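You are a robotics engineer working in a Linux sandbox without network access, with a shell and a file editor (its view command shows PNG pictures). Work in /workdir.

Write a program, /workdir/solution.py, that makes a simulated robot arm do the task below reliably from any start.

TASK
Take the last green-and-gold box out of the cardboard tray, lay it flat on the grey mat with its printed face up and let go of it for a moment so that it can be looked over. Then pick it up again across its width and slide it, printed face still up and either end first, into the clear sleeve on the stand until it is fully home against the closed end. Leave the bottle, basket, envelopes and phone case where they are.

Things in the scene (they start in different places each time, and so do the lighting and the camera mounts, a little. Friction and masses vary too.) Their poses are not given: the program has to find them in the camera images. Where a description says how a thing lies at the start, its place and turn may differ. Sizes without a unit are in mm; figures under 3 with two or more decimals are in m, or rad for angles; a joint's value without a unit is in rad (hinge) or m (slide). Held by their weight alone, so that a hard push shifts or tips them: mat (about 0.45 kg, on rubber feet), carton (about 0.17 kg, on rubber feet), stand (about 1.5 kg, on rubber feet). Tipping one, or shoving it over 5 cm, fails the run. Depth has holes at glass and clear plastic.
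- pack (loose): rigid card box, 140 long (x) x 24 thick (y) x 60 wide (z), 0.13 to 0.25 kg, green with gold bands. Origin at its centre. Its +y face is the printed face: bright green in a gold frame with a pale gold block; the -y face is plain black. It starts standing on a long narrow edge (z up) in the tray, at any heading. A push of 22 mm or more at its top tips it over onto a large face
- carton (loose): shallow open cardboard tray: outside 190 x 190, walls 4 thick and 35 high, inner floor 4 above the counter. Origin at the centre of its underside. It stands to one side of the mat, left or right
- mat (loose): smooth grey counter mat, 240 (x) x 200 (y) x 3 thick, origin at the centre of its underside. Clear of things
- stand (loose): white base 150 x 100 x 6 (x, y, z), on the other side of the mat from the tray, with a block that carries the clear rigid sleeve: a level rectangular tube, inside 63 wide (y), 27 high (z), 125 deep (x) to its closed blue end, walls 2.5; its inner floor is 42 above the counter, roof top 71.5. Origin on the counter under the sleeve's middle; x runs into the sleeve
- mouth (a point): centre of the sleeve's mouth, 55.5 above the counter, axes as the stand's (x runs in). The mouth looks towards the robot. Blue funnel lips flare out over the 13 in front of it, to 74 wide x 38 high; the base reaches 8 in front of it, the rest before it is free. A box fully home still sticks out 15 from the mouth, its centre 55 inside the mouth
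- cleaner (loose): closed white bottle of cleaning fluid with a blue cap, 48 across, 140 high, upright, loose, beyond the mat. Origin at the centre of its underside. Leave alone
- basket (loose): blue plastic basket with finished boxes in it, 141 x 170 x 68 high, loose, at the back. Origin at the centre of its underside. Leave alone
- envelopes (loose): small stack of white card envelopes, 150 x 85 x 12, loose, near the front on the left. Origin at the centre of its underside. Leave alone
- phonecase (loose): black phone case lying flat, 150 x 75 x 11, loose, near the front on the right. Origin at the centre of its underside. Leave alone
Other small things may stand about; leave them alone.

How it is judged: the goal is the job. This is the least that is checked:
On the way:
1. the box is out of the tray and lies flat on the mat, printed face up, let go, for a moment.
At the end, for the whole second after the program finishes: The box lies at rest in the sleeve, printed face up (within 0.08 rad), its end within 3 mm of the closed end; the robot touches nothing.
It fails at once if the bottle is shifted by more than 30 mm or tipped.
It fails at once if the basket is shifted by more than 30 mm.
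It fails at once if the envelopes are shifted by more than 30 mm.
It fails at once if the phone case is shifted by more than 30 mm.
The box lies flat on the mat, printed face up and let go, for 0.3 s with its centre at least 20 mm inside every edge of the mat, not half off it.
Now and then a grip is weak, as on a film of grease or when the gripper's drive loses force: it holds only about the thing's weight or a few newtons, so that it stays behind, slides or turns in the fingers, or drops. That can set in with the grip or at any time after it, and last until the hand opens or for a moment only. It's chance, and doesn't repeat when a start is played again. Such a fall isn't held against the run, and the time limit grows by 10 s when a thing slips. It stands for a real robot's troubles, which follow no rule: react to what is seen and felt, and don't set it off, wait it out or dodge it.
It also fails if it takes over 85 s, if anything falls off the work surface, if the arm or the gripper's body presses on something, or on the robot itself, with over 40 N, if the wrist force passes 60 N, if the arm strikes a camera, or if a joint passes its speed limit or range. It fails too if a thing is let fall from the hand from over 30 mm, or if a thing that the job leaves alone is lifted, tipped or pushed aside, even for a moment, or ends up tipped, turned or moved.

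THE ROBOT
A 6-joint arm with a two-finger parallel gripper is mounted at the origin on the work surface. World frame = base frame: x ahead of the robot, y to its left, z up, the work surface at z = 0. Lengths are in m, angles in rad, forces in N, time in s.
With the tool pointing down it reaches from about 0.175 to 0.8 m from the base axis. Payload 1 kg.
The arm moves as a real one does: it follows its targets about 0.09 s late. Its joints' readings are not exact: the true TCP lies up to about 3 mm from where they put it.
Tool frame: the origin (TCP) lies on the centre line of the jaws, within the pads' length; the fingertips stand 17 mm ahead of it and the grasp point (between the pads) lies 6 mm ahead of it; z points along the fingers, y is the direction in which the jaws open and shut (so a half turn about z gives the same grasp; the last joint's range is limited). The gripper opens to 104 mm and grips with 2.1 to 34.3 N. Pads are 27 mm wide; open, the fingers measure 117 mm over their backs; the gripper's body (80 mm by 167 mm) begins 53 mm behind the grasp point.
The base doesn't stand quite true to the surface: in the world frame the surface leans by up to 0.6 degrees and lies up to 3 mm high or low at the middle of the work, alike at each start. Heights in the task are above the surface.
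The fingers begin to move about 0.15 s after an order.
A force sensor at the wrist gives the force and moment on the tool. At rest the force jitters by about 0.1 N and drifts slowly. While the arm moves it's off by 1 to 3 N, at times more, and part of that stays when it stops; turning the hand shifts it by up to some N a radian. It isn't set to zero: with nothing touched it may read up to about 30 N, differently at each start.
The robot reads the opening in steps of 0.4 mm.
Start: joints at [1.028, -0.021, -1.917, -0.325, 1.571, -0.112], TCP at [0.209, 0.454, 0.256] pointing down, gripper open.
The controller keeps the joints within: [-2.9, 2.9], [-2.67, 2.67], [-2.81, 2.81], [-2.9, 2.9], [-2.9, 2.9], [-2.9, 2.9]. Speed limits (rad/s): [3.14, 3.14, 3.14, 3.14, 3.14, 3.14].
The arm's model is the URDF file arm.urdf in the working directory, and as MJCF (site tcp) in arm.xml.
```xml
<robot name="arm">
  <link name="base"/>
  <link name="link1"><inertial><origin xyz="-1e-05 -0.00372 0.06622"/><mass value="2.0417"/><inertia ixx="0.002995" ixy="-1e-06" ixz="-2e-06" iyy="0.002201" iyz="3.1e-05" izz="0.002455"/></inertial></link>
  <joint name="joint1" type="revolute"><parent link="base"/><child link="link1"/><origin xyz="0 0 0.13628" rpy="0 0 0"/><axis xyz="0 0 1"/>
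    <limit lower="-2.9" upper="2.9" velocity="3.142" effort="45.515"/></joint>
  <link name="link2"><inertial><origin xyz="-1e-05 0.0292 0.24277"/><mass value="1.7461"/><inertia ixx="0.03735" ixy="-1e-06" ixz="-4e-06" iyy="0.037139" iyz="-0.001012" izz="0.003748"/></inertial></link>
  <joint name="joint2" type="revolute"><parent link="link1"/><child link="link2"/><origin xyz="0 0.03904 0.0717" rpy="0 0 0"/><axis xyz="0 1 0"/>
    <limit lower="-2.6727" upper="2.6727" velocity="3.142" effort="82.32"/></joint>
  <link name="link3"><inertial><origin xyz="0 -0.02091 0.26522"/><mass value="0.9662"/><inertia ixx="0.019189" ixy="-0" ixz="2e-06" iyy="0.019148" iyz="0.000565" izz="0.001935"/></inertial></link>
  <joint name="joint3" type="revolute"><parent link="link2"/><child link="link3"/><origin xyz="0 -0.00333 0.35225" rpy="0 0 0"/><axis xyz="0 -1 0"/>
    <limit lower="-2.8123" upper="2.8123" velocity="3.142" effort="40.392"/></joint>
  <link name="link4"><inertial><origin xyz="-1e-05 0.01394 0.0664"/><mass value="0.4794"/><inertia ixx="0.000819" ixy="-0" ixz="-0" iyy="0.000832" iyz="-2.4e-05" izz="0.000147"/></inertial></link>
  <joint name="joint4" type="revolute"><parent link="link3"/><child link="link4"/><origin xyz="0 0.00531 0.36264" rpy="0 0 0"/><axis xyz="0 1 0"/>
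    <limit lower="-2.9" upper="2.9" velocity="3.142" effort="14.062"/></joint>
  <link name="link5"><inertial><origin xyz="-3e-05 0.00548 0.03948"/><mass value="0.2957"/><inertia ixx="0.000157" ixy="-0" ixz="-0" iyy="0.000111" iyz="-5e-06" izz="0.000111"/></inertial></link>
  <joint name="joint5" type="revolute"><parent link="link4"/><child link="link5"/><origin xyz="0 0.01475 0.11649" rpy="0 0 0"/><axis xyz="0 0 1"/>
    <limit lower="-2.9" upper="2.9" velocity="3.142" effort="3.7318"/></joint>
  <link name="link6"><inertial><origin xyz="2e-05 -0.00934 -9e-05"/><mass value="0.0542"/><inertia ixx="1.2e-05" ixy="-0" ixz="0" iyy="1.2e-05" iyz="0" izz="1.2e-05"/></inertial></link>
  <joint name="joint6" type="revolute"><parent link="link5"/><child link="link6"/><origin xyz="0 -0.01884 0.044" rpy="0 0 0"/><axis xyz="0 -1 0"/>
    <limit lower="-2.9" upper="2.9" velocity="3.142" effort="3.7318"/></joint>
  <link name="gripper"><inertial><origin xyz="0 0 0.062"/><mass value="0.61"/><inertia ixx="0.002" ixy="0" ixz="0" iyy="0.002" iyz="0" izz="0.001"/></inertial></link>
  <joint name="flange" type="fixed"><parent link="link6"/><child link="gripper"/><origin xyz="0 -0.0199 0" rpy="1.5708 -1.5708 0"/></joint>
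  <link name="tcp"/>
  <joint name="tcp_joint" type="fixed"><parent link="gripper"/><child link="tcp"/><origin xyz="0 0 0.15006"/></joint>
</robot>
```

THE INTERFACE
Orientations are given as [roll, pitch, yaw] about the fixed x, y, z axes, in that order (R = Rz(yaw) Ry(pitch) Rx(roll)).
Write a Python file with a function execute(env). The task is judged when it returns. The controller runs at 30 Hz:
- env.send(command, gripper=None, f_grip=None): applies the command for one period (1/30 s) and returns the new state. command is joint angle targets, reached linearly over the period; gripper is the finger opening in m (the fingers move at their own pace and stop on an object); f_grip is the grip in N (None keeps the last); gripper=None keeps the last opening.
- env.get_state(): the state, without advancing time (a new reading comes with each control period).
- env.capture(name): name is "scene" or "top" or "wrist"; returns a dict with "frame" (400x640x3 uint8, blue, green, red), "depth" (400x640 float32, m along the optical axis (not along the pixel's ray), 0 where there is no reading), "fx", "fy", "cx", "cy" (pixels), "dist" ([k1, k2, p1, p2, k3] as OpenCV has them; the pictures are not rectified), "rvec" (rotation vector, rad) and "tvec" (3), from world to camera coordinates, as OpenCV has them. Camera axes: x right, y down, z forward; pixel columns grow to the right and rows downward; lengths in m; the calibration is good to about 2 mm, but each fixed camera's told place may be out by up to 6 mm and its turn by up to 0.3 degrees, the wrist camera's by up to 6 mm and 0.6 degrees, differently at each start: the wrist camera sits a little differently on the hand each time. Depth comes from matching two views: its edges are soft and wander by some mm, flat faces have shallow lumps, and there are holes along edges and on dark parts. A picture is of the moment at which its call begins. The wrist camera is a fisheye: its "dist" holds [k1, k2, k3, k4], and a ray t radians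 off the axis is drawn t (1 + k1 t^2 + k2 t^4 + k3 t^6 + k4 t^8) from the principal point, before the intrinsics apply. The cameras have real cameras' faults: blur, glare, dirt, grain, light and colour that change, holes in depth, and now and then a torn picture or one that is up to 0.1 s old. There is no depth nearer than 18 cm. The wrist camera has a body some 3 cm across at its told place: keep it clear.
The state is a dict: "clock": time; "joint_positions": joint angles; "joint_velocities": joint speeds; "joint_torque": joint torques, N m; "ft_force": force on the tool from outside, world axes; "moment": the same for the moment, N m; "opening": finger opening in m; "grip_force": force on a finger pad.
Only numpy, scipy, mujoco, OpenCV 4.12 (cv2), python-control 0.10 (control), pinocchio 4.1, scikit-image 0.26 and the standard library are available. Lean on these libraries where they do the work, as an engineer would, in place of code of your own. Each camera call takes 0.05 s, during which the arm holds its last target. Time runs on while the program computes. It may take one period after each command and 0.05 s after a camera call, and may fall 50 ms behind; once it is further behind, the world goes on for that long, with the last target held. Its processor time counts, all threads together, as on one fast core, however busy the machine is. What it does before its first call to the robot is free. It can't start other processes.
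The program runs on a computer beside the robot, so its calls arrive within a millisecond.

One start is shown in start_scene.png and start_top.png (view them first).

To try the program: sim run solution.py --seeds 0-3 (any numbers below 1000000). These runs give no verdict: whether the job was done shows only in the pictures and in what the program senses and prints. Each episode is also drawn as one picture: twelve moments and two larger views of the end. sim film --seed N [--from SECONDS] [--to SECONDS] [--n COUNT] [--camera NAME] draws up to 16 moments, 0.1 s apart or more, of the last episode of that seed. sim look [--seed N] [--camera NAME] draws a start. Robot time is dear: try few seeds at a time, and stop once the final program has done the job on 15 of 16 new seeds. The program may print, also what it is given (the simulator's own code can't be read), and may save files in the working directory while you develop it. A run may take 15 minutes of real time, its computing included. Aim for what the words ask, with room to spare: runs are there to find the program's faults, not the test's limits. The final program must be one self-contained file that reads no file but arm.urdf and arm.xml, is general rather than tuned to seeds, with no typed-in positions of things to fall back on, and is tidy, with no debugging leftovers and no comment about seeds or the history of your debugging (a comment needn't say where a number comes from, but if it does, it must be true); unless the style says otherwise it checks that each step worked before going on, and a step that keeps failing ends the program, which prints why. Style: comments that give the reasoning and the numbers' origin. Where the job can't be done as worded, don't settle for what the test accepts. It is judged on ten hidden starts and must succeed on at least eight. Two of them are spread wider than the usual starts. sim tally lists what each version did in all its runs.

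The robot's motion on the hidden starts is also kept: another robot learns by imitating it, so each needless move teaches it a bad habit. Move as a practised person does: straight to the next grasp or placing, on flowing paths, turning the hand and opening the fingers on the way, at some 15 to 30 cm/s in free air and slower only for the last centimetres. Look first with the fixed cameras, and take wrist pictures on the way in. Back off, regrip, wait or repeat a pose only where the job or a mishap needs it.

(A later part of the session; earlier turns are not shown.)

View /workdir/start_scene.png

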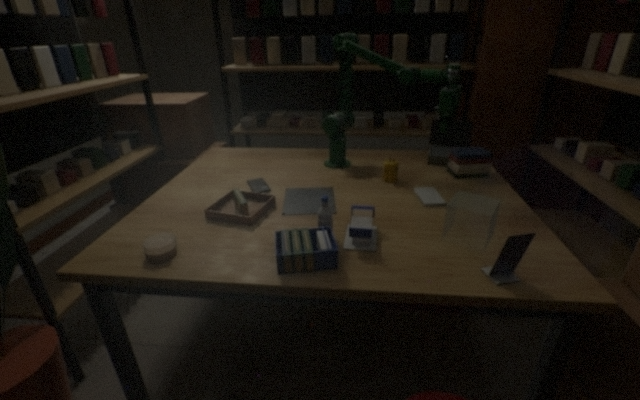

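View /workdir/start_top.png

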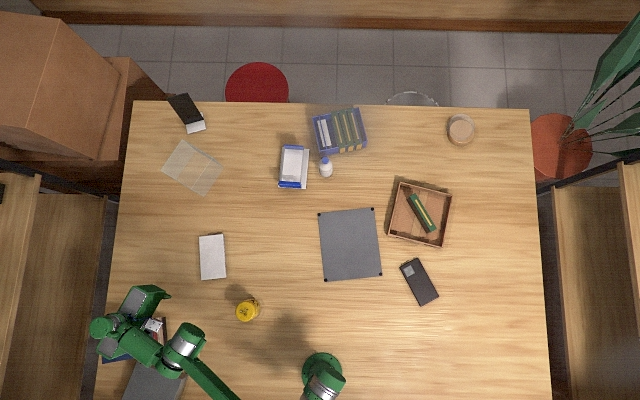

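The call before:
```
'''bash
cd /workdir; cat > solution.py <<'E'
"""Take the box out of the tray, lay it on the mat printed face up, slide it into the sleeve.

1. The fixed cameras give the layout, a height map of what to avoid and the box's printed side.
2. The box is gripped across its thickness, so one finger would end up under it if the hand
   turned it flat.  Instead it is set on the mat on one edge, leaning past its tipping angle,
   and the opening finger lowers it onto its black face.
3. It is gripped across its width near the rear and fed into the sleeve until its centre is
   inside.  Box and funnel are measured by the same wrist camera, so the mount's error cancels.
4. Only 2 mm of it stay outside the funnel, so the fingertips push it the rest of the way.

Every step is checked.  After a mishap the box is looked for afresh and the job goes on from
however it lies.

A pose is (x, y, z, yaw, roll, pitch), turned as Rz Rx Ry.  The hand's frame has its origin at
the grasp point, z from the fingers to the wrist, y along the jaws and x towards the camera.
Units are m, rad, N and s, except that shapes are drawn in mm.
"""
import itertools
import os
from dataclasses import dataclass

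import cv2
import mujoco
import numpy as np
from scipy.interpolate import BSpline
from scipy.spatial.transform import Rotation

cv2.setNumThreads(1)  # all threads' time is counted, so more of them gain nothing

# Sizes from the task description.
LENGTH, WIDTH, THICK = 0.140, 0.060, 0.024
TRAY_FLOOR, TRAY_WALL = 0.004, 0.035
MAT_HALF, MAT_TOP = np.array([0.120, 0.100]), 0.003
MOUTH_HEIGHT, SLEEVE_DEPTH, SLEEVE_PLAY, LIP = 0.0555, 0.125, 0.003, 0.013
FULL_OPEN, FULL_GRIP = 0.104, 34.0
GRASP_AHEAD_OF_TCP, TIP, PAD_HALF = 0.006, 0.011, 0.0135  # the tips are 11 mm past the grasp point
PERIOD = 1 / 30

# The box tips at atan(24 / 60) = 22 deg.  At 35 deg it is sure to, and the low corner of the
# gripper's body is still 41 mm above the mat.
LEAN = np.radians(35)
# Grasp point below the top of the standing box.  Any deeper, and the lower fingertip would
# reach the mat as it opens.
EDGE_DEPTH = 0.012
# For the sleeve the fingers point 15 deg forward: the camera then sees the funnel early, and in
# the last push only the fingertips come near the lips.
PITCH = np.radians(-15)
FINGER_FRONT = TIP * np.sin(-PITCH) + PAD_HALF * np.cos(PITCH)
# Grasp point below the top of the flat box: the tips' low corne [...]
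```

            np.maximum.at(heights, self.cells(points), level)

        draw(self.mat, rect(-115, 115, 95), 0.0)
        draw(self.tray, rect(-95, 95, 95), TRAY_WALL)
        draw(self.tray, rect(-89, 89, 89), 0.0)
        draw(self.lip, rect(-13, 128, 39), MOUTH_HEIGHT + 0.021)
        self.heights = heights
        floorless = np.where(heights > 0, heights, -1).astype(np.float32)
        self.widened = np.dstack([self.widen(floorless, ring) for ring in self.RINGS])

    def widen(self, grid, radius):
        size = 2 * round(radius / self.CELL) + 1
        return cv2.dilate(grid, cv2.getStructuringElement(cv2.MORPH_ELLIPSE, (size, size)))

    def crowding(self, poses, points):
        """For each hand pose, a cost: 0 with ROOM all round `points` and the forearm, 1 at a
        touch or out of reach, and more when they cut into something."""
        poses = np.atleast_2d(poses)
        frames = frame(poses)
        # From arm.urdf: the wrist is 176 mm above the grasp point; joint 4 is 160 mm behind it,
        # square to the hand in the arm's plane; the shoulder is 208 mm high, 715 mm from joint 4
        # at full stretch and 120 mm when folded.
        wrist = frames[:, :3, 3] + 0.176 * frames[:, :3, 2]
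        bearing = np.arctan2(wrist[:, 1], wrist[:, 0])
        link = np.cross(np.c_[-np.sin(bearing), np.cos(bearing), 0 * bearing], frames[:, :3, 2])
        link /= np.linalg.norm(link, axis=1, keepdims=True)
        stretch = np.linalg.norm(wrist - 0.16 * link - [0, 0, 0.208], axis=1)
        beyond = (stretch > 0.70) | (stretch < 0.14) | (np.abs(poses[:, 3] - bearing) > 2.6)
        forearm = wrist[:, None] - np.linspace(0.04, 0.18, 6)[:, None] * link[:, None] - [0, 0, 0.045]

        world = points @ frames[:, :3, :3].transpose(0, 2, 1) + frames[:, None, :3, 3]
        world = np.concatenate([world, forearm], axis=1)
        above = world[..., 2] - self.surface(world)
        # Heights are known better than places, so room overhead counts double.
        overhead = 2 * (above[..., None] - self.widened[self.cells(world)]).min(1)
        room = np.maximum(overhead, np.r_[-0.02, self.RINGS[:-1]]).min(1)
        room = np.minimum(room, 16 * above.min(1))  # over the bare counter 2 mm are enough
        return (np.clip(ROOM - room, 0, 0.06) / ROOM) ** 2 + 5 * beyond

    def route(self, leave, arrive, points):
        """Spline points from the `leave` poses to the `arrive` poses: as direct as there is
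        room for.  Going round is preferred to going over, as a box dropped from low stays near."""
        middle = (leave[-1] + arrive[0]) / 2
        line = arrive[0] - leave[-1]
        sideways = np.array([-line[1], line[0], 0]) / (np.hypot(line[0], line[1]) + 1e-9)
        detours = sorted(itertools.product(spread(0.2, 0.04), (0, 0.03, 0.07, 0.12, 0.17)),
                         key=lambda d: abs(d[0]) + 1.5 * d[1])
        best, best_cost = None, np.inf
        for aside, lift in detours:
            cost = abs(aside) + 1.5 * lift
            if cost >= best_cost:
                break
            candidate = [*leave, moved(middle, aside * sideways + [0, 0, lift]), *arrive]
            poses = curve(candidate, 32)[1:-1]
            cost += 0.3 * self.crowding(poses, points).sum()
            if cost < best_cost:
                best, best_cost = candidate, cost
        return best

    def on_mat(self, top):
        """With its centre 40 mm inside the edges (20 are asked for), and lying level."""
        return bool(self.inside(self.mat, top[:3, 3], *(MAT_HALF - 0.04))) and top[2, 2] > 0.995

    def mat_places(self, yaws):
        """Frames of the upper face for laying the box wholly on the mat, each with a cost that
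        grows away from the middle and from the sleeve's direction; cheapest first."""
        places = []
        for x, y, turn in itertools.product(spread(0.04, 0.02), spread(0.05, 0.025), yaws):
            centre = apply(self.mat, np.array([x, y, 0]))
            top = self.level(centre, MAT_TOP + THICK, heading(self.lip) + np.radians(turn))
            if self.inside(self.mat, apply(top, rect(-70, 70, 30)), *(MAT_HALF - 0.005)).all():
                places.append((np.hypot(x, y) + 0.001 * abs(turn), top))
        return sorted(places, key=lambda place: place[0])

    def best_mat_place(self, yaws, crowding):
        """The place on the mat for which its own cost plus `crowding(top)` is least."""
        best, best_cost = None, np.inf
        for cost, top in self.mat_places(yaws):
            if cost >= best_cost:
                break
            cost += 0.5 * crowding(top)
            if cost < best_cost:
                best, best_cost = top, cost
        return best

    def find_box(self, view, near):
        """The box however it lies, from a wrist picture's depth; None if it does not show."""
        cloud = view.cloud(2)
        colour = cv2.blur(view.colour, (3, 3))[::2, ::2].astype(float)
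        usable = np.nan_to_num(np.linalg.norm(cloud[..., :2] - near[:2], axis=-1), nan=9) < 0.3
        points, colour = cloud[usable], colour[usable]
        height = points[:, 2] - self.surface(points)
        height -= np.median(height)  # most of the picture is counter
        green = colour[:, 1] > 1.12 * colour[:, 2] + 2
        dark = colour.max(1) < 0.3 * np.median(colour.max(1))
        free = self.widened[self.cells(points)][:, 1] < TRAY_WALL + 0.015
        points = points[(green | dark) & free & (height > 0.017) & (height < 0.15)]
        if len(points) < 60:
            return None

        # RANSAC for the largest face that looks more up than sideways.
        picks = points[np.random.default_rng(0).integers(len(points), size=(300, 3))]
        normals = np.cross(picks[:, 1] - picks[:, 0], picks[:, 2] - picks[:, 0])
        normals /= np.linalg.norm(normals, axis=1, keepdims=True) + 1e-12
        close = np.abs(points @ normals.T - (picks[:, 0] * normals).sum(1)) < 0.003
        face = points[close[:, (close.sum(0) * (np.abs(normals[:, 2]) > 0.68)).argmax()]]
        face = face[np.linalg.norm(face - np.median(face, 0), axis=1) < 0.11]
        if len(face) < 40:
            return None
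        along, _, normal = np.linalg.svd(face - face.mean(0), full_matrices=False)[2]
        normal = normal * np.sign(normal[2])
        top = np.eye(4)
        top[:3] = np.c_[along, np.cross(normal, along), normal, face.mean(0)]
        low, high = np.percentile(apply(np.linalg.inv(top), face)[:, :2], [2, 98], axis=0)
        top = top @ shift(*(low + high) / 2)

        if high[1] - low[1] < 0.036:
            faces, tolerance = [EDGE_FACE], 0.25  # a narrow face gives its roll only roughly
        else:
            faces, tolerance = [PRINTED_FACE, BLACK_FACE], 0.07
        # A box that is as good as level gets its height from what it rests on.
        if np.arccos(normal[2]) < tolerance and abs(along[2]) < 0.06:
            floor = (MAT_TOP if self.inside(self.mat, top[:3, 3], *MAT_HALF) else
                     TRAY_FLOOR if self.inside(self.tray, top[:3, 3], 0.095, 0.095) else 0.0)
            resting = self.level(top[:3, 3], floor + (WIDTH if faces == [EDGE_FACE] else THICK),
                                 heading(top))
            if abs(resting[2, 3] - top[2, 3]) < 0.009:
                top = resting
        for pattern in faces:
            found, score = match_face(view, Box(top, pattern), 0.02, spread(12, 4), 0.002)
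            if score > 0.6:
                return Box(found, pattern)
        return None


# ------------------------------------------------------------------------------------------ arm

class Arm:
    """Smooth Cartesian motion on top of the joint-target interface."""
    TOOL = shift(z=GRASP_AHEAD_OF_TCP, roll=np.pi)  # the tool frame in the hand's frame

    def __init__(self, env):
        folder = os.path.dirname(os.path.abspath(globals().get("__file__", "arm.xml")))
        path = "arm.xml" if os.path.exists("arm.xml") else os.path.join(folder, "arm.xml")
        self.model = mujoco.MjModel.from_xml_path(path)
        self.data = mujoco.MjData(self.model)
        self.env = env
        self.state = env.get_state()
        self.joints = np.array(self.state["joint_positions"], float)
        self.pose = hand_pose(self.hand())  # as commanded
        self.speed = 0.0
        self.opening, self.grip = FULL_OPEN, FULL_GRIP
        self.holding = None  # the width of what the fingers should have between them
        self.forces = [np.array(self.state["ft_force"])]

    def tool(self, joints):
        self.data.qpos[:] = joints
        mujoco.mj_kinematics(self.model, self.data)
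        return np.r_[np.c_[self.data.site_xmat[0].reshape(3, 3), self.data.site_xpos[0]], [[0, 0, 0, 1]]]

    def hand(self):
        """Where the hand is now, by the joints' readings."""
        return self.tool(self.env.get_state()["joint_positions"]) @ np.linalg.inv(self.TOOL)

    def solve(self, pose):
        """Inverse kinematics by damped Newton steps from the last target."""
        goal, joints, jacobian = frame(pose) @ self.TOOL, self.joints.copy(), np.zeros((6, 6))
        for _ in range(8):
            now = self.tool(joints)
            error = np.r_[goal[:3, 3] - now[:3, 3], cv2.Rodrigues(goal[:3, :3] @ now[:3, :3].T)[0].ravel()]
            if np.abs(error).max() < 2e-5:
                break
            mujoco.mj_comPos(self.model, self.data)
            mujoco.mj_jacSite(self.model, self.data, jacobian[:3], jacobian[3:], 0)
            joints += jacobian.T @ np.linalg.solve(jacobian @ jacobian.T + 1e-5 * np.eye(6), error)
        if np.abs(error).max() > 0.005 or (np.abs(joints) > self.model.jnt_range[:, 1] - 0.03).any():
            raise GiveUp("the arm cannot reach the pose that the next step needs")
        return joints

    def step(self, pose):
        """Command a pose: one period, or more if a joint would be too fast."""
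        goal = self.solve(pose)
        count = max(1, int(np.ceil(np.abs(goal - self.joints).max() / JOINT_STEP)))
        for joints in np.linspace(self.joints, goal, count + 1)[1:]:
            self.state = self.env.send(joints, self.opening, self.grip)
            self.forces.append(np.array(self.state["ft_force"]))
        self.joints, self.pose = goal, np.array(pose)
        if self.holding and self.state["opening"] < self.holding - 0.006:
            self.holding, self.speed = None, 0.0
            raise Mishap("the box slipped out of the fingers")

    def wait(self, seconds):
        self.speed = 0.0
        for _ in range(round(seconds / PERIOD)):
            self.step(self.pose)

    def stop(self):
        """Stop where the hand is, rather than go on to the target that it lags behind."""
        here = pose_of(self.hand())
        self.speed = 0.0
        self.step(np.r_[here[:3], self.pose[3:]])

    def timed(self, points, slow=(), end_speed=0.0):
        """Poses along a spline, one a period, each with the distance left and the speed.  `slow`
        holds (distance from the end, speed) limits.  The start speed is the present one."""
        poses = curve(points, 40 * len(points))
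        travelled = np.r_[0, np.cumsum(np.linalg.norm(path_steps(poses), axis=1))]
        length = max(travelled[-1], 1e-4)
        along = np.linspace(0, length, max(8, int(length / 0.001)))

        def at(distances):
            return np.column_stack([np.interp(distances, travelled, column) for column in poses.T])

        coarse = np.linspace(0, length, max(4, int(length / 0.005)))
        bend = np.linalg.norm(np.diff(path_steps(at(coarse)), axis=0), axis=1) / coarse[1] ** 2
        limit = np.minimum(FREE_SPEED, np.sqrt(1.0 / (np.interp(along, coarse[1:-1], bend) + 1e-6)))
        for distance, speed in slow:
            limit = np.where(length - along <= distance, np.minimum(limit, speed), limit)
        limit[0], limit[-1] = min(limit[0], self.speed), min(limit[-1], end_speed)
        ramp = 2 * ACCELERATION * along
        squared = np.minimum.accumulate(limit ** 2 - ramp) + ramp
        squared = np.minimum.accumulate((squared + ramp)[::-1])[::-1] - ramp
        speeds = np.sqrt(np.maximum(squared, 1e-8))
        times = np.r_[0, np.cumsum(2 * along[1] / (speeds[1:] + speeds[:-1]))]
        ticks = np.linspace(0, times[-1], max(1, round(times[-1] / PERIOD)) + 1)[1:]
        done = np.interp(ticks, times, along)
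        return zip(at(done), length - done, np.interp(ticks, times, speeds))

    def follow(self, points, slow=(), end_speed=0.0):
        """Move along a spline, yielding the distance left after each period."""
        for pose, left, self.speed in self.timed(points, slow, end_speed):
            self.step(pose)
            yield left

    def move(self, points, slow=(), end_speed=0.0):
        for _ in self.follow(points, slow, end_speed):
            pass

    def force(self, samples=2):
        """The wrist force, averaged.  It has an unknown offset: only changes mean anything."""
        return np.mean(self.forces[-samples:], axis=0)

    def close_on(self, width):
        self.opening, self.grip = 0.0, FULL_GRIP
        for _ in range(30):
            before = self.state["opening"]
            self.wait(PERIOD)
            if self.state["grip_force"] > 1.5 and abs(self.state["opening"] - before) < 0.0006:
                break
        if abs(self.state["opening"] - width) > 0.004:
            raise Mishap(f"the fingers closed to {self.state['opening'] * 1000:.0f} mm, "
                         f"not {width * 1000:.0f}")
        self.holding = width

    def release(self, opening):
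        """Open, and wait until the fingers are 2 mm clear of the box."""
        clear = min(opening, self.state["opening"] + 0.004) - 0.0005
        self.holding, self.opening = None, opening
        for _ in range(15):
            if self.state["opening"] >= clear:
                break
            self.wait(PERIOD)


# ------------------------------------------------------------------------------------------ job

class Job:
    def __init__(self, env):
        self.env = env
        self.arm = Arm(env)
        top, side = View(env, "top"), View(env, "scene")
        self.scene = Scene(top, side)
        self.box = self.scene.box
        self.box.printed_side = sum(printed_side_evidence(v, self.box.top) for v in (top, side))
        self.held = None          # the box's upper face in the hand's frame, while it is gripped
        self.looked_over = False  # it has lain on the mat, printed face up and let go
        self.depth = None         # how far it is in the sleeve, once it is left there

    def run(self):
        mishaps = 0
        while True:
            try:
                if self.box is None:
                    self.recover()
                if self.depth is not None:
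                    self.push_home()
                    return
                if self.box.face is EDGE_FACE:
                    self.lay_down()
                elif self.box.face is BLACK_FACE:
                    self.turn_over()
                elif self.scene.on_mat(self.box.top) or (self.looked_over and self.lies_on_counter()):
                    self.feed_sleeve()
                else:
                    self.pick_up(0.0, 0.0)
                    self.put_on_mat()
            except Mishap as mishap:
                mishaps += 1
                print(f"{self.arm.state['clock']:.1f} s: {mishap}")
                if mishaps > MAX_MISHAPS or self.arm.state["clock"] > LAST_START:
                    raise GiveUp(f"{mishaps} steps went wrong, the last because {mishap}")
                self.last_seen, self.box = self.box or self.last_seen, None

    def lies_on_counter(self):
        top = self.box.top
        return top[2, 2] > 0.9999 and top[2, 3] - self.scene.surface(top[:3, 3]) < THICK + MAT_TOP + 1e-3

    # ---- picking up

    def grasp_on(self, top, back, pitch, depth):
        return hand_pose(top @ shift(x=-back, z=-depth, pitch=pitch))

    def choose_grasp(self, back, pitch):
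        """Which end of the box the camera is to be over, how far behind the centre and how deep
        to grip, and how wide to open: as asked unless something is in the way."""
        on_edge = self.box.face is EDGE_FACE
        depths = [EDGE_DEPTH] if on_edge else [FLAT_DEPTH, FLAT_DEPTH - 0.007]
        backs = [back] if back else [0.0, -0.02, 0.02, -0.04, 0.04]
        openings = [0.064, 0.044] if on_edge else [0.092, 0.076]
        options = []
        for box, b, depth, opening in itertools.product((self.box, self.box.turned()), backs,
                                                        depths, openings):
            grasp = self.grasp_on(box.top, b, pitch, depth)
            cost = (self.scene.crowding(grasp, hand_points(opening))[0]
                    + 0.1 * abs(grasp[3] - heading(self.scene.lip)) + 0.02 * abs(grasp[3] - self.arm.pose[3])
                    + 5 * abs(b - back) + 20 * (depths[0] - depth) + 5 * (openings[0] - opening))
            options.append((cost, box, b, depth, opening))
        return min(options, key=lambda option: option[0])[1:]

    def pick_up(self, back, pitch, leave=()):
        """Go to the box, take a wrist picture on the way down to correct the aim, and grip it."""
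        arm = self.arm
        self.box, back, depth, opening = self.choose_grasp(back, pitch)
        box = self.box
        up = box.top[:3, 2]
        grasp = self.grasp_on(box.top, back, pitch, depth)
        # The picture is taken while the hand comes straight down, so one that is 0.1 s old errs
        # mostly along the line of sight.
        hover = moved(grasp, 0.05 * up)
        far = np.linalg.norm(hover[:2] - arm.pose[:2]) > 0.15
        arrive = [moved(hover, (0.06 if far else 0.025) * up), hover]
        if far:
            points = self.scene.route([arm.pose, *leave], arrive, hand_points(opening))
        else:
            points = [arm.pose, *leave, *arrive]

        side_look = self.best_side_look(points) if box.face is EDGE_FACE else None
        for left in arm.follow(points, end_speed=NEAR_SPEED):
            if left < 0.12 or far:
                arm.opening = opening
            if side_look is not None and left <= side_look:
                box.printed_side += printed_side_evidence(View(self.env, "wrist"), box.top)
                side_look = None

        for _ in range(3):
            top, score = match_face(View(self.env, "wrist"), box, 0.021, spread(9, 3), 0.0015)
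            if score > 0.6:
                break
            arm.wait(0.15)
        else:
            raise Mishap("the box does not lie as expected")
        box.top = top
        if box.face is PRINTED_FACE and self.scene.on_mat(top):
            self.looked_over = True

        grasp = self.grasp_on(top, back, pitch, depth)
        rest = arm.force(4)
        descent = [arm.pose, moved(arm.pose, -0.008 * up), moved(grasp, 0.025 * up), grasp]
        for _ in arm.follow(descent, [(1, NEAR_SPEED), (0.008, 0.05)]):
            if (arm.force() - rest) @ up > 6:
                arm.stop()
                raise Mishap("the fingers met something on the way down")
        arm.close_on(THICK if box.face is EDGE_FACE else WIDTH)
        self.held = relative(frame(grasp), top)

    def best_side_look(self, points):
        """If the printed side is still in doubt: the distance from the end of the approach at
        which the wrist camera best sees a large face of the box."""
        if abs(self.box.printed_side) > 0.3:
            return None
        best, best_view = None, 0.0
        for pose, left, _ in list(self.arm.timed(points))[::3]:
            hand = frame(pose)
            eye = apply(hand, np.array([0.0785, -0.015, 0.135]))  # the wrist camera's told place
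            sight = (self.box.top[:3, 3] - eye) @ hand[:3, :3]
            # The picture reaches 33 deg ahead; 35 deg behind, the gripper's body hides it.
            if -0.5 < sight[0] / -sight[2] < 0.6:
                view = abs(side_exposure(eye, self.box.top)) / np.linalg.norm(sight)
                if view > best_view:
                    best, best_view = left, view
        return best

    # ---- putting down

    def carried_points(self):
        return np.vstack([hand_points(self.arm.holding), box_points(self.held, self.box.face)])

    def carry_down_to(self, goal, lift):
        """Lift the box by `lift`, carry it over and lower it until it is felt to rest."""
        arm = self.arm
        leave = [arm.pose, raised(arm.pose, 0.45 * lift), raised(arm.pose, lift)]
        arrive = [raised(goal, max(0.05, leave[-1][2] - goal[2])), raised(goal, 0.025)]
        points = self.scene.route(leave, arrive, self.carried_points())
        arm.move(points, end_speed=NEAR_SPEED)
        self.lower_to(goal)

    def lower_to(self, goal):
        """Lower the box to rest, which should be at `goal`; go 4 mm further if it is not felt."""
        arm = self.arm
        rest, threshold = arm.force(6), 2.5
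        for _ in range(2):
            for left in arm.follow([arm.pose, raised(goal, -0.004)], [(1, NEAR_SPEED), (0.007, TOUCH_SPEED)]):
                if arm.force()[2] - rest[2] > (threshold if left < 0.009 else threshold + 2):
                    break
            arm.stop()
            if arm.pose[2] - goal[2] < 0.008:
                break
            # It touched early, so it has moved in the fingers: grip lightly and let the
            # counter push it back level.
            arm.grip, threshold = 3.0, 7.0
            arm.wait(0.25)

    def lay_down(self):
        """From standing on its edge to lying on the mat, printed face up."""
        arm = self.arm
        self.pick_up(0.0, 0.0)
        # A positive roll leans the box towards -y, which must be the black side.
        side = 1 if self.box.printed_side > 0 else -1
        to_pivot = self.held @ shift(y=-side * THICK / 2, z=-WIDTH)

        def leaning_pose(top):
            pivot = top @ shift(y=side * WIDTH / 2, z=-THICK, roll=side * LEAN)
            return hand_pose(pivot @ np.linalg.inv(to_pivot))

        def crowding(top):
            pose = leaning_pose(top)
            poses = [raised(pose, 0.005), moved(pose, 0.04 * frame(pose)[:3, 2]),
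                     self.grasp_on(top, GRIP_BACK, PITCH, FLAT_DEPTH)]
            return self.scene.crowding(poses, hand_points(FULL_OPEN)).max()

        top = self.scene.best_mat_place(spread(45, 15), crowding)
        self.carry_down_to(leaning_pose(top), 0.07)

        # The box's upper edge slides down the lower pad as it opens.  The hand draws back 5 mm
        # meanwhile, so that the edge leaves the fingertip some 13 mm above the mat.
        start, outward = arm.pose, frame(arm.pose)[:3, 2]
        arm.holding, self.held = None, None
        for share in np.linspace(0, 1, 17)[1:]:
            arm.opening = THICK + (FULL_OPEN - THICK) * min(1.0, 1.3 * share)
            arm.step(moved(start, 0.005 * share ** 2 * outward))
        arm.speed = 0.02
        self.box = Box(top, PRINTED_FACE)
        self.feed_sleeve(leave=[moved(arm.pose, 0.05 * outward)])

    def put_on_mat(self):
        """Set a box that is held across its width flat on the mat."""
        def placing_pose(top):
            return hand_pose(top @ np.linalg.inv(self.held))

        top = self.scene.best_mat_place(
            spread(45, 15), lambda t: self.scene.crowding(placing_pose(t), hand_points(FULL_OPEN))[0])
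        self.carry_down_to(placing_pose(top), 0.07)
        self.let_go(Box(top, self.box.face))

    def let_go(self, box):
        self.arm.release(0.092)
        self.held, self.box = None, box
        self.arm.move([self.arm.pose, raised(self.arm.pose, 0.035)], end_speed=NEAR_SPEED)

    def turn_over(self):
        """Black face up: stand the box on end, swing the open hand over and lay it down again."""
        arm = self.arm
        self.pick_up(GRIP_BACK, PITCH)
        quarter, swing_to = np.pi / 2, np.radians(-42)

        def plan(top):
            """The box is stood on end near the front of where it is to lie."""
            upright = top @ shift(x=0.03, z=LENGTH / 2 - THICK, pitch=quarter) @ shift(z=THICK / 2)
            stand = hand_pose(upright @ np.linalg.inv(self.held))
            # The second grip is nearer the face that ends on top, to keep the tips off the mat.
            regrip = hand_pose(upright @ shift(x=-GRIP_BACK, z=FLAT_DEPTH - 0.003 - THICK))
            regrip = np.r_[regrip[:3], stand[3], 0, swing_to]
            printed = upright @ shift(z=-THICK, pitch=np.pi)
            held = relative(frame(regrip), printed)
            return stand, regrip, held, hand_pose(top @ np.linalg.inv(held))

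        def crowding(top):
            stand, regrip, _, flat = plan(top)
            return self.scene.crowding([stand, regrip, flat], hand_points(0.08)).max()

        top = self.scene.best_mat_place(spread(120, 30), crowding)
        stand, regrip, held, flat = plan(top)
        self.carry_down_to(stand, 0.11)
        arm.release(0.084)
        arm.move([arm.pose, regrip])
        arm.close_on(WIDTH)
        self.held, self.box = held, Box(top, PRINTED_FACE)
        # Turning sweeps the box's lower corner 3 mm down, so it is lifted a little first.
        halfway = (raised(regrip, 0.02) + raised(flat, 0.09)) / 2
        arm.move([arm.pose, raised(regrip, 0.025), halfway, raised(flat, 0.06), raised(flat, 0.025)],
                 end_speed=NEAR_SPEED)
        self.lower_to(flat)
        self.let_go(self.box)

    # ---- the sleeve

    def held_box_in(self, view, hand, reach=0.012):
        """The held box as the picture shows it, in the hand's frame, and the correlation.  Only
        the front part is compared, since the gripper's body can hide the rear."""
        results = [view.match(Pattern([(c * [way, 1, 1], v) for c, v in PRINT], (-15, 70, 30),
                                      DARK_GREEN, tone), hand @ self.held, (reach, 0.01),
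                              spread(2, 2), 0.001) for way in (1, -1)]
        top, score = max(results, key=lambda m: m[1])
        return relative(hand, top), score

    def look_in_hand(self):
        """A wrist picture, with the hand's frame for it and the held box as it shows there."""
        for _ in range(2):  # a second try, in case the picture is torn
            hand = self.arm.hand()
            view = View(self.env, "wrist")
            seen, score = self.held_box_in(view, hand)
            if score > 0.65:
                return view, hand, seen
        raise Mishap("the box has turned in the fingers")

    def feeding_pose(self, lip, depth):
        """The hand's pose when the box's nose is `depth` inside the mouth."""
        top = lip @ shift(x=depth - LENGTH / 2, z=THICK / 2 - LIP_PLANE)
        return hand_pose(top @ np.linalg.inv(self.held))

    def feed_sleeve(self, leave=()):
        """Grip the flat box near its rear and slide it in as far as the fingers can go."""
        arm, scene = self.arm, self.scene
        self.pick_up(GRIP_BACK, PITCH, leave)
        if not self.looked_over:
            raise Mishap("the box is not well on the mat")

        # The jaws centre and square the box, so where it seems to be off, the camera is.
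        _, _, gripped = self.look_in_hand()
        self.held = self.held @ shift(x=relative(self.held, gripped)[0, 3])
        correction = self.held @ np.linalg.inv(gripped)

        def check_grip():
            view, hand, seen = self.look_in_hand()
            if np.linalg.norm(seen[:3, 3] - gripped[:3, 3]) > 0.002:
                raise Mishap("the box has moved in the fingers")
            return view, hand

        # The hand curves into line with the sleeve and has the box's nose 25 mm from the lips
        # when the funnel is looked at.
        line_up = [self.feeding_pose(scene.lip, -LIP - gap) for gap in (0.055, 0.025)]
        lift = line_up[0][2] - arm.pose[2]
        points = scene.route([arm.pose, raised(arm.pose, 0.4 * lift), raised(arm.pose, lift)],
                             line_up, self.carried_points())
        checks = [0.2]
        for left in arm.follow(points, end_speed=0.06):
            if checks and left < checks[0]:
                checks.pop()
                check_grip()

        for attempt in range(3):
            view, hand = check_grip()
            seen, score = view.match(MOUTH, scene.lip, 0.024, spread(3, 1.5), 0.001)
            if score < 0.6:
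                arm.wait(0.15)
                continue
            seen = hand @ correction @ relative(hand, seen)
            # The lip is short, so for the direction the top camera's view of the whole sleeve
            # counts as much.
            scene.lip = scene.level(seen[:3, 3], MOUTH_HEIGHT + LIP_PLANE,
                                    (heading(seen) + heading(scene.lip)) / 2)
            if self.slide_in():
                break
            arm.move([arm.pose, self.feeding_pose(scene.lip, -LIP - 0.025)], [(1, NEAR_SPEED)])
            arm.wait(0.15)
        else:
            raise Mishap("the box would not enter the sleeve")

        # A box left less than 25 mm in could fall out.
        depth = self.depth_in_sleeve()
        if depth is None or depth < 0.025:
            raise Mishap("the box slid back in the fingers instead of into the sleeve")
        arm.release(WIDTH + 0.016)
        self.held, self.depth = None, depth

    def slide_in(self):
        """Feed the box in, giving way to side forces.  False if it is blocked on the way."""
        arm, lip = self.arm, self.scene.lip
        axes = lip[:3, :3]
        points = [arm.pose, moved(arm.pose, 0.004 * axes[:, 0]), self.feeding_pose(lip, -LIP - 0.008),
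                  self.feeding_pose(lip, -LIP), self.feeding_pose(lip, FEED_DEPTH)]
        rest, give = arm.force(8), np.zeros(3)
        for pose, left, arm.speed in arm.timed(points, [(1, 0.06)]):
            arm.step(moved(pose, axes @ give))
            force = (arm.force() - rest) @ axes
            if -force[0] > 7:  # about half of what would slide the stand
                arm.stop()
                return left < 0.02
            # 0.05 mm a period for each newton above the noise: stable at some 5 N/mm.
            give[1:] += 5e-5 * (force[1:] - np.clip(force[1:], -1.5, 1.5))
            give = np.clip(give, -0.006, 0.006)
        return True

    def depth_in_sleeve(self):
        """How far the box's nose is inside the mouth, by one picture of both; None if it is not
        lying in line with the sleeve."""
        for _ in range(2):
            view = View(self.env, "wrist")
            lip, lip_score = view.match(MOUTH, self.scene.lip, 0.02, [0], 0.001)
            guess = Box(lip @ shift(z=THICK / 2 - SLEEVE_PLAY / 2 - LIP_PLANE), PRINTED_FACE)
            top, score = match_face(view, guess, (0.075, 0.006), [0], 0.001)
            if lip_score > 0.6 and score > 0.5:
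                return relative(lip, top)[0, 3] + LENGTH / 2
        return None

    def push_home(self):
        """Go behind the box, narrow the fingers and push until the closed end is felt."""
        arm, lip = self.arm, self.scene.lip
        forward = lip[:3, 0]

        def pushing_pose(depth, gap=0.0):
            # Less than half in, the box sags by the sleeve's play; the fingers rise with its
            # rear end, or their friction would wedge it.
            sag = SLEEVE_PLAY * (LENGTH - depth) / depth if depth < 0.06 else 0.0
            return hand_pose(lip @ shift(x=depth - LENGTH - FINGER_FRONT - gap, pitch=PITCH,
                                         z=THICK / 2 - FLAT_DEPTH - LIP_PLANE - sag))

        behind = pushing_pose(self.depth, 0.012)  # 6 mm of that gap may be the camera's error
        if arm.pose[2] - behind[2] > 0.03:
            points = [arm.pose, raised(behind, 0.07), behind]
        else:
            points = [arm.pose, behind]
        for left in arm.follow(points):
            if left < 0.008:  # they begin to close 0.15 s later, when they are past the box
                arm.opening = 0.034
        arm.wait(0.1)

        for limit in (5.0, 8.0, 11.0):
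            rest = arm.force(3)
            stages = [pushing_pose(d) for d in (self.depth, self.depth + 0.01, 0.06) if self.depth <= d <= 0.06]
            points = [arm.pose, *stages, pushing_pose(SLEEVE_DEPTH + 0.012)]
            felt = False
            for left in arm.follow(points, [(1, 0.08), (0.02, TOUCH_SPEED)]):
                if (rest - arm.force(1)) @ forward > limit:
                    felt = True
                    break
            arm.stop()
            depth = self.depth_in_sleeve()
            if felt and depth is not None and depth > SLEEVE_DEPTH - 0.003:
                away = moved(arm.pose, -0.03 * forward)
                arm.move([arm.pose, away, raised(away, 0.04)])
                return
            self.depth = depth or self.depth
            arm.move([arm.pose, moved(arm.pose, -0.01 * forward)])
            arm.wait(0.1)
        raise Mishap("the box would not go fully home")

    # ---- after a mishap

    def recover(self):
        """Put the box down if it is still held, then look for it from above."""
        arm, scene = self.arm, self.scene
        arm.wait(0.1)
        if arm.holding:
            self.put_down_nearby()
        near = self.last_seen.top[:3, 3] if self.held is None else (frame(arm.pose) @ self.held)[:3, 3]
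        self.held, self.depth = None, None
        arm.release(max(0.064, min(FULL_OPEN, arm.state["opening"] + 0.02)))

        for height, draw_back in ((0.15, 0.03), (0.26, 0.08)):
            bearing = np.arctan2(near[1], near[0])
            yaw = np.clip(arm.pose[3], bearing - 2, bearing + 2)
            look = hand_pose(scene.level(near, height, yaw) @ shift(x=-draw_back))
            arm.move([arm.pose, raised(arm.pose, max(0.0, 0.8 * (look[2] - arm.pose[2]))), look])
            arm.wait(0.2)
            if scene.inside(scene.lip, near, 0.13, 0.04):
                depth = self.depth_in_sleeve()
                if depth is not None and depth > 0.02:
                    self.box, self.depth = self.last_seen, depth
                    return
            for _ in range(2):
                view = View(self.env, "wrist")
                self.box = scene.find_box(view, near)
                if self.box is not None:
                    self.recall_printed_side(view)
                    return
        raise Mishap("the box is nowhere to be seen")

    def recall_printed_side(self, view):
        """A box found on its edge most likely still faces as it did; the cameras may overrule."""
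        box, before = self.box, self.last_seen
        if box.face is EDGE_FACE:
            box.printed_side = np.clip(before.printed_side, -0.2, 0.2) * (box.top[:3, 1] @ before.top[:3, 1])
            box.printed_side += sum(printed_side_evidence(v, box.top) for v in (view, View(self.env, "scene")))

    def put_down_nearby(self):
        """Lower a badly held box at the nearest clear spot on the way back to the mat."""
        arm, scene = self.arm, self.scene
        top = frame(arm.pose) @ self.held
        nose = relative(scene.lip, top)[:2, 3] + [LENGTH / 2, 0]
        if nose[0] > -LIP - 0.02 and abs(nose[1]) < 0.03:
            arm.move([arm.pose, self.feeding_pose(scene.lip, -LIP - 0.025)], [(1, NEAR_SPEED)])
            top = frame(arm.pose) @ self.held
        points = self.carried_points()
        for share in np.linspace(0, 1, 13):
            place = top[:3, 3] + share * (scene.mat[:3, 3] - top[:3, 3])
            goal = hand_pose(scene.level(place, MAT_TOP + THICK, heading(top)) @ np.linalg.inv(self.held))
            if scene.crowding(goal, points)[0] < 0.1:
                break
        if share > 0:
            arm.move(scene.route([arm.pose], [np.r_[goal[:2], arm.pose[2:]]], points), [(1, 0.15)])
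        self.lower_to(goal)


def execute(env):
    try:
        Job(env).run()
        print("The box is home in the sleeve.")
    except GiveUp as reason:
        print(f"Stopped: {reason}.")
E
cat > dev/off.py <<'E'
import pickle,glob,sys,time,numpy as np,cv2
sys.path.insert(0,'.');import solution as S
np.set_printoptions(precision=3,suppress=True,linewidth=170)
class E:
    def __init__(s,d):s.d=d
    def capture(s,n):return s.d[n]
om=S.View.match;SC=[]
def m(s,*a,**k):
    r=om(s,*a,**k);SC.append(r[1]);return r
S.View.match=m
ims=[]
for f in sorted(glob.glob('dev/data/start*')):
    d=pickle.load(open(f,'rb'));e=E(d);t=time.time();SC.clear()
    V=[S.View(e,n) for n in('top','scene','wrist')];sc=S.Scene(*V[:2]);t1=time.time()-t
    print(f'{t1:.2f}',np.array(SC),[S.pose_of(x)[[0,1,3]] for x in(sc.box.top,sc.lip)])
    for v in V:
        SC.clear();t=time.time();ev=S.printed_side_evidence(v,sc.box.top);print('    ',f'{ev:.2f} exp {S.side_exposure(v.eye,sc.box.top):.2f} t {time.time()-t:.3f}',np.array(SC))
    im=cv2.applyColorMap(np.uint8(np.clip(sc.heights/.14,0,1)*255),cv2.COLORMAP_TURBO)
    for T,r in((sc.mat,S.rect(-120,120,100)),(sc.box.top,S.rect(-70,70,12))):
        a,b=sc.cells(S.apply(T,r));cv2.polylines(im,[np.c_[b,a].astype('i4')],True,(255,255,255))
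    ims.append(cv2.resize(im[::-1,::-1],None,fx=1.6,fy=1.6))
while len(ims)%3:ims.append(0*ims[0])
cv2.imwrite('pics/a.png',np.vstack([np.hstack(ims[i:i+3]) for i in range(0,len(ims),3)]))
E
OMP_NUM_THREADS=1 python dev/off.py
```

View /workdir/pics/a.png

```text
0.19 [0.962 0.962 0.943 0.929 0.402 0.936 1.104 1.128 0.137 0.358] [array([ 0.665, -0.032,  1.574]), array([ 0.459, -0.3  , -0.034])]
     0.00 exp 0.28 t 0.008 [0.033 0.099 0.095]
     -0.00 exp -0.87 t 0.008 [0.024 0.151 0.047]
     0.00 exp 0.53 t 0.008 [0.051 0.118 0.074]
0.17 [0.97  0.966 0.948 0.578 0.893 0.905 1.027 1.016 0.21  0.272] [array([0.605, 0.1  , 1.297]), array([ 0.579,  0.304, -0.181])]
     0.00 exp 0.20 t 0.008 [-0.063  0.029  0.007]
     0.00 exp -0.84 t 0.009 [0.094 0.14  0.31 ]
     -0.00 exp 0.70 t 0.008 [-0.03   0.129  0.131]
0.17 [0.957 0.953 0.928 0.94  0.321 0.933 1.233 1.044 0.271 0.257] [array([ 0.629, -0.188,  1.669]), array([ 0.49 , -0.314, -0.134])]
     -0.00 exp 0.22 t 0.007 [0.069 0.003 0.228]
     -0.00 exp -0.87 t 0.007 [0.168 0.015 0.048]
     -0.00 exp 0.35 t 0.007 [-0.02  -0.008  0.065]
0.16 [0.951 0.949 0.929 0.609 0.872 0.881 1.104 1.127 0.221 0.258] [array([0.675, 0.451, 1.583]), array([0.531, 0.271, 0.087])]
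     -0.00 exp 0.27 t 0.007 [0.072 0.072 0.267]
     0.00 exp -0.82 t 0.007 [0.109 0.087 0.227]
     0.00 exp 0.77 t 0.007 [0.174 0.215 0.078]
0.16 [0.966 0.864 0.945 0.644 0.909 0.933 1.22  1.028 0.054 0.243] [array([ 0.733, -0.201,  0.138]), array([ 0.546,  0.153, -0.142])]
     0.00 exp 0.17 t 0.006 [0.051 0.058 0.022]
     0.00 exp 0.17 t 0.006 [0.147 0.152 0.123]
     -0.00 exp 0.84 t 0.007 [0.045 0.112 0.123]
0.15 [0.974 0.971 0.956 0.934 0.685 0.922 0.738 1.    0.009 0.281] [array([0.648, 0.314, 0.347]), array([ 0.59 , -0.205, -0.182])]
     0.00 exp -0.15 t 0.007 [0.05  0.048 0.182]
     0.00 exp -0.45 t 0.008 [0.073 0.085 0.234]
     0.00 exp 0.58 t 0.008 [0.093 0.091 0.05 ]
0.16 [0.956 0.956 0.932 0.59  0.911 0.914 1.009 1.106 0.01  0.259] [array([ 0.568, -0.033,  0.738]), array([ 0.489,  0.291, -0.062])]
     0.00 exp 0.12 t 0.007 [0.092 0.022 0.088]
     -0.00 exp -0.51 t 0.007 [-0.04  -0.102 -0.111]
     0.00 exp 0.86 t 0.007 [ 0.065  0.048 -0.063]
0.16 [0.962 0.964 0.941 0.896 0.295 0.921 1.009 1.134 0.138 0.274] [array([0.8  , 0.124, 0.244]), array([ 0.56 , -0.321,  0.14 ])]
     -0.00 exp -0.03 t 0.006 [0.093 0.092 0.091]
     -0.00 exp -0.23 t 0.006 [0.081 0.101 0.057]
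     0.00 exp 0.68 t 0.007 [ 0.035  0.052 -0.045]
```

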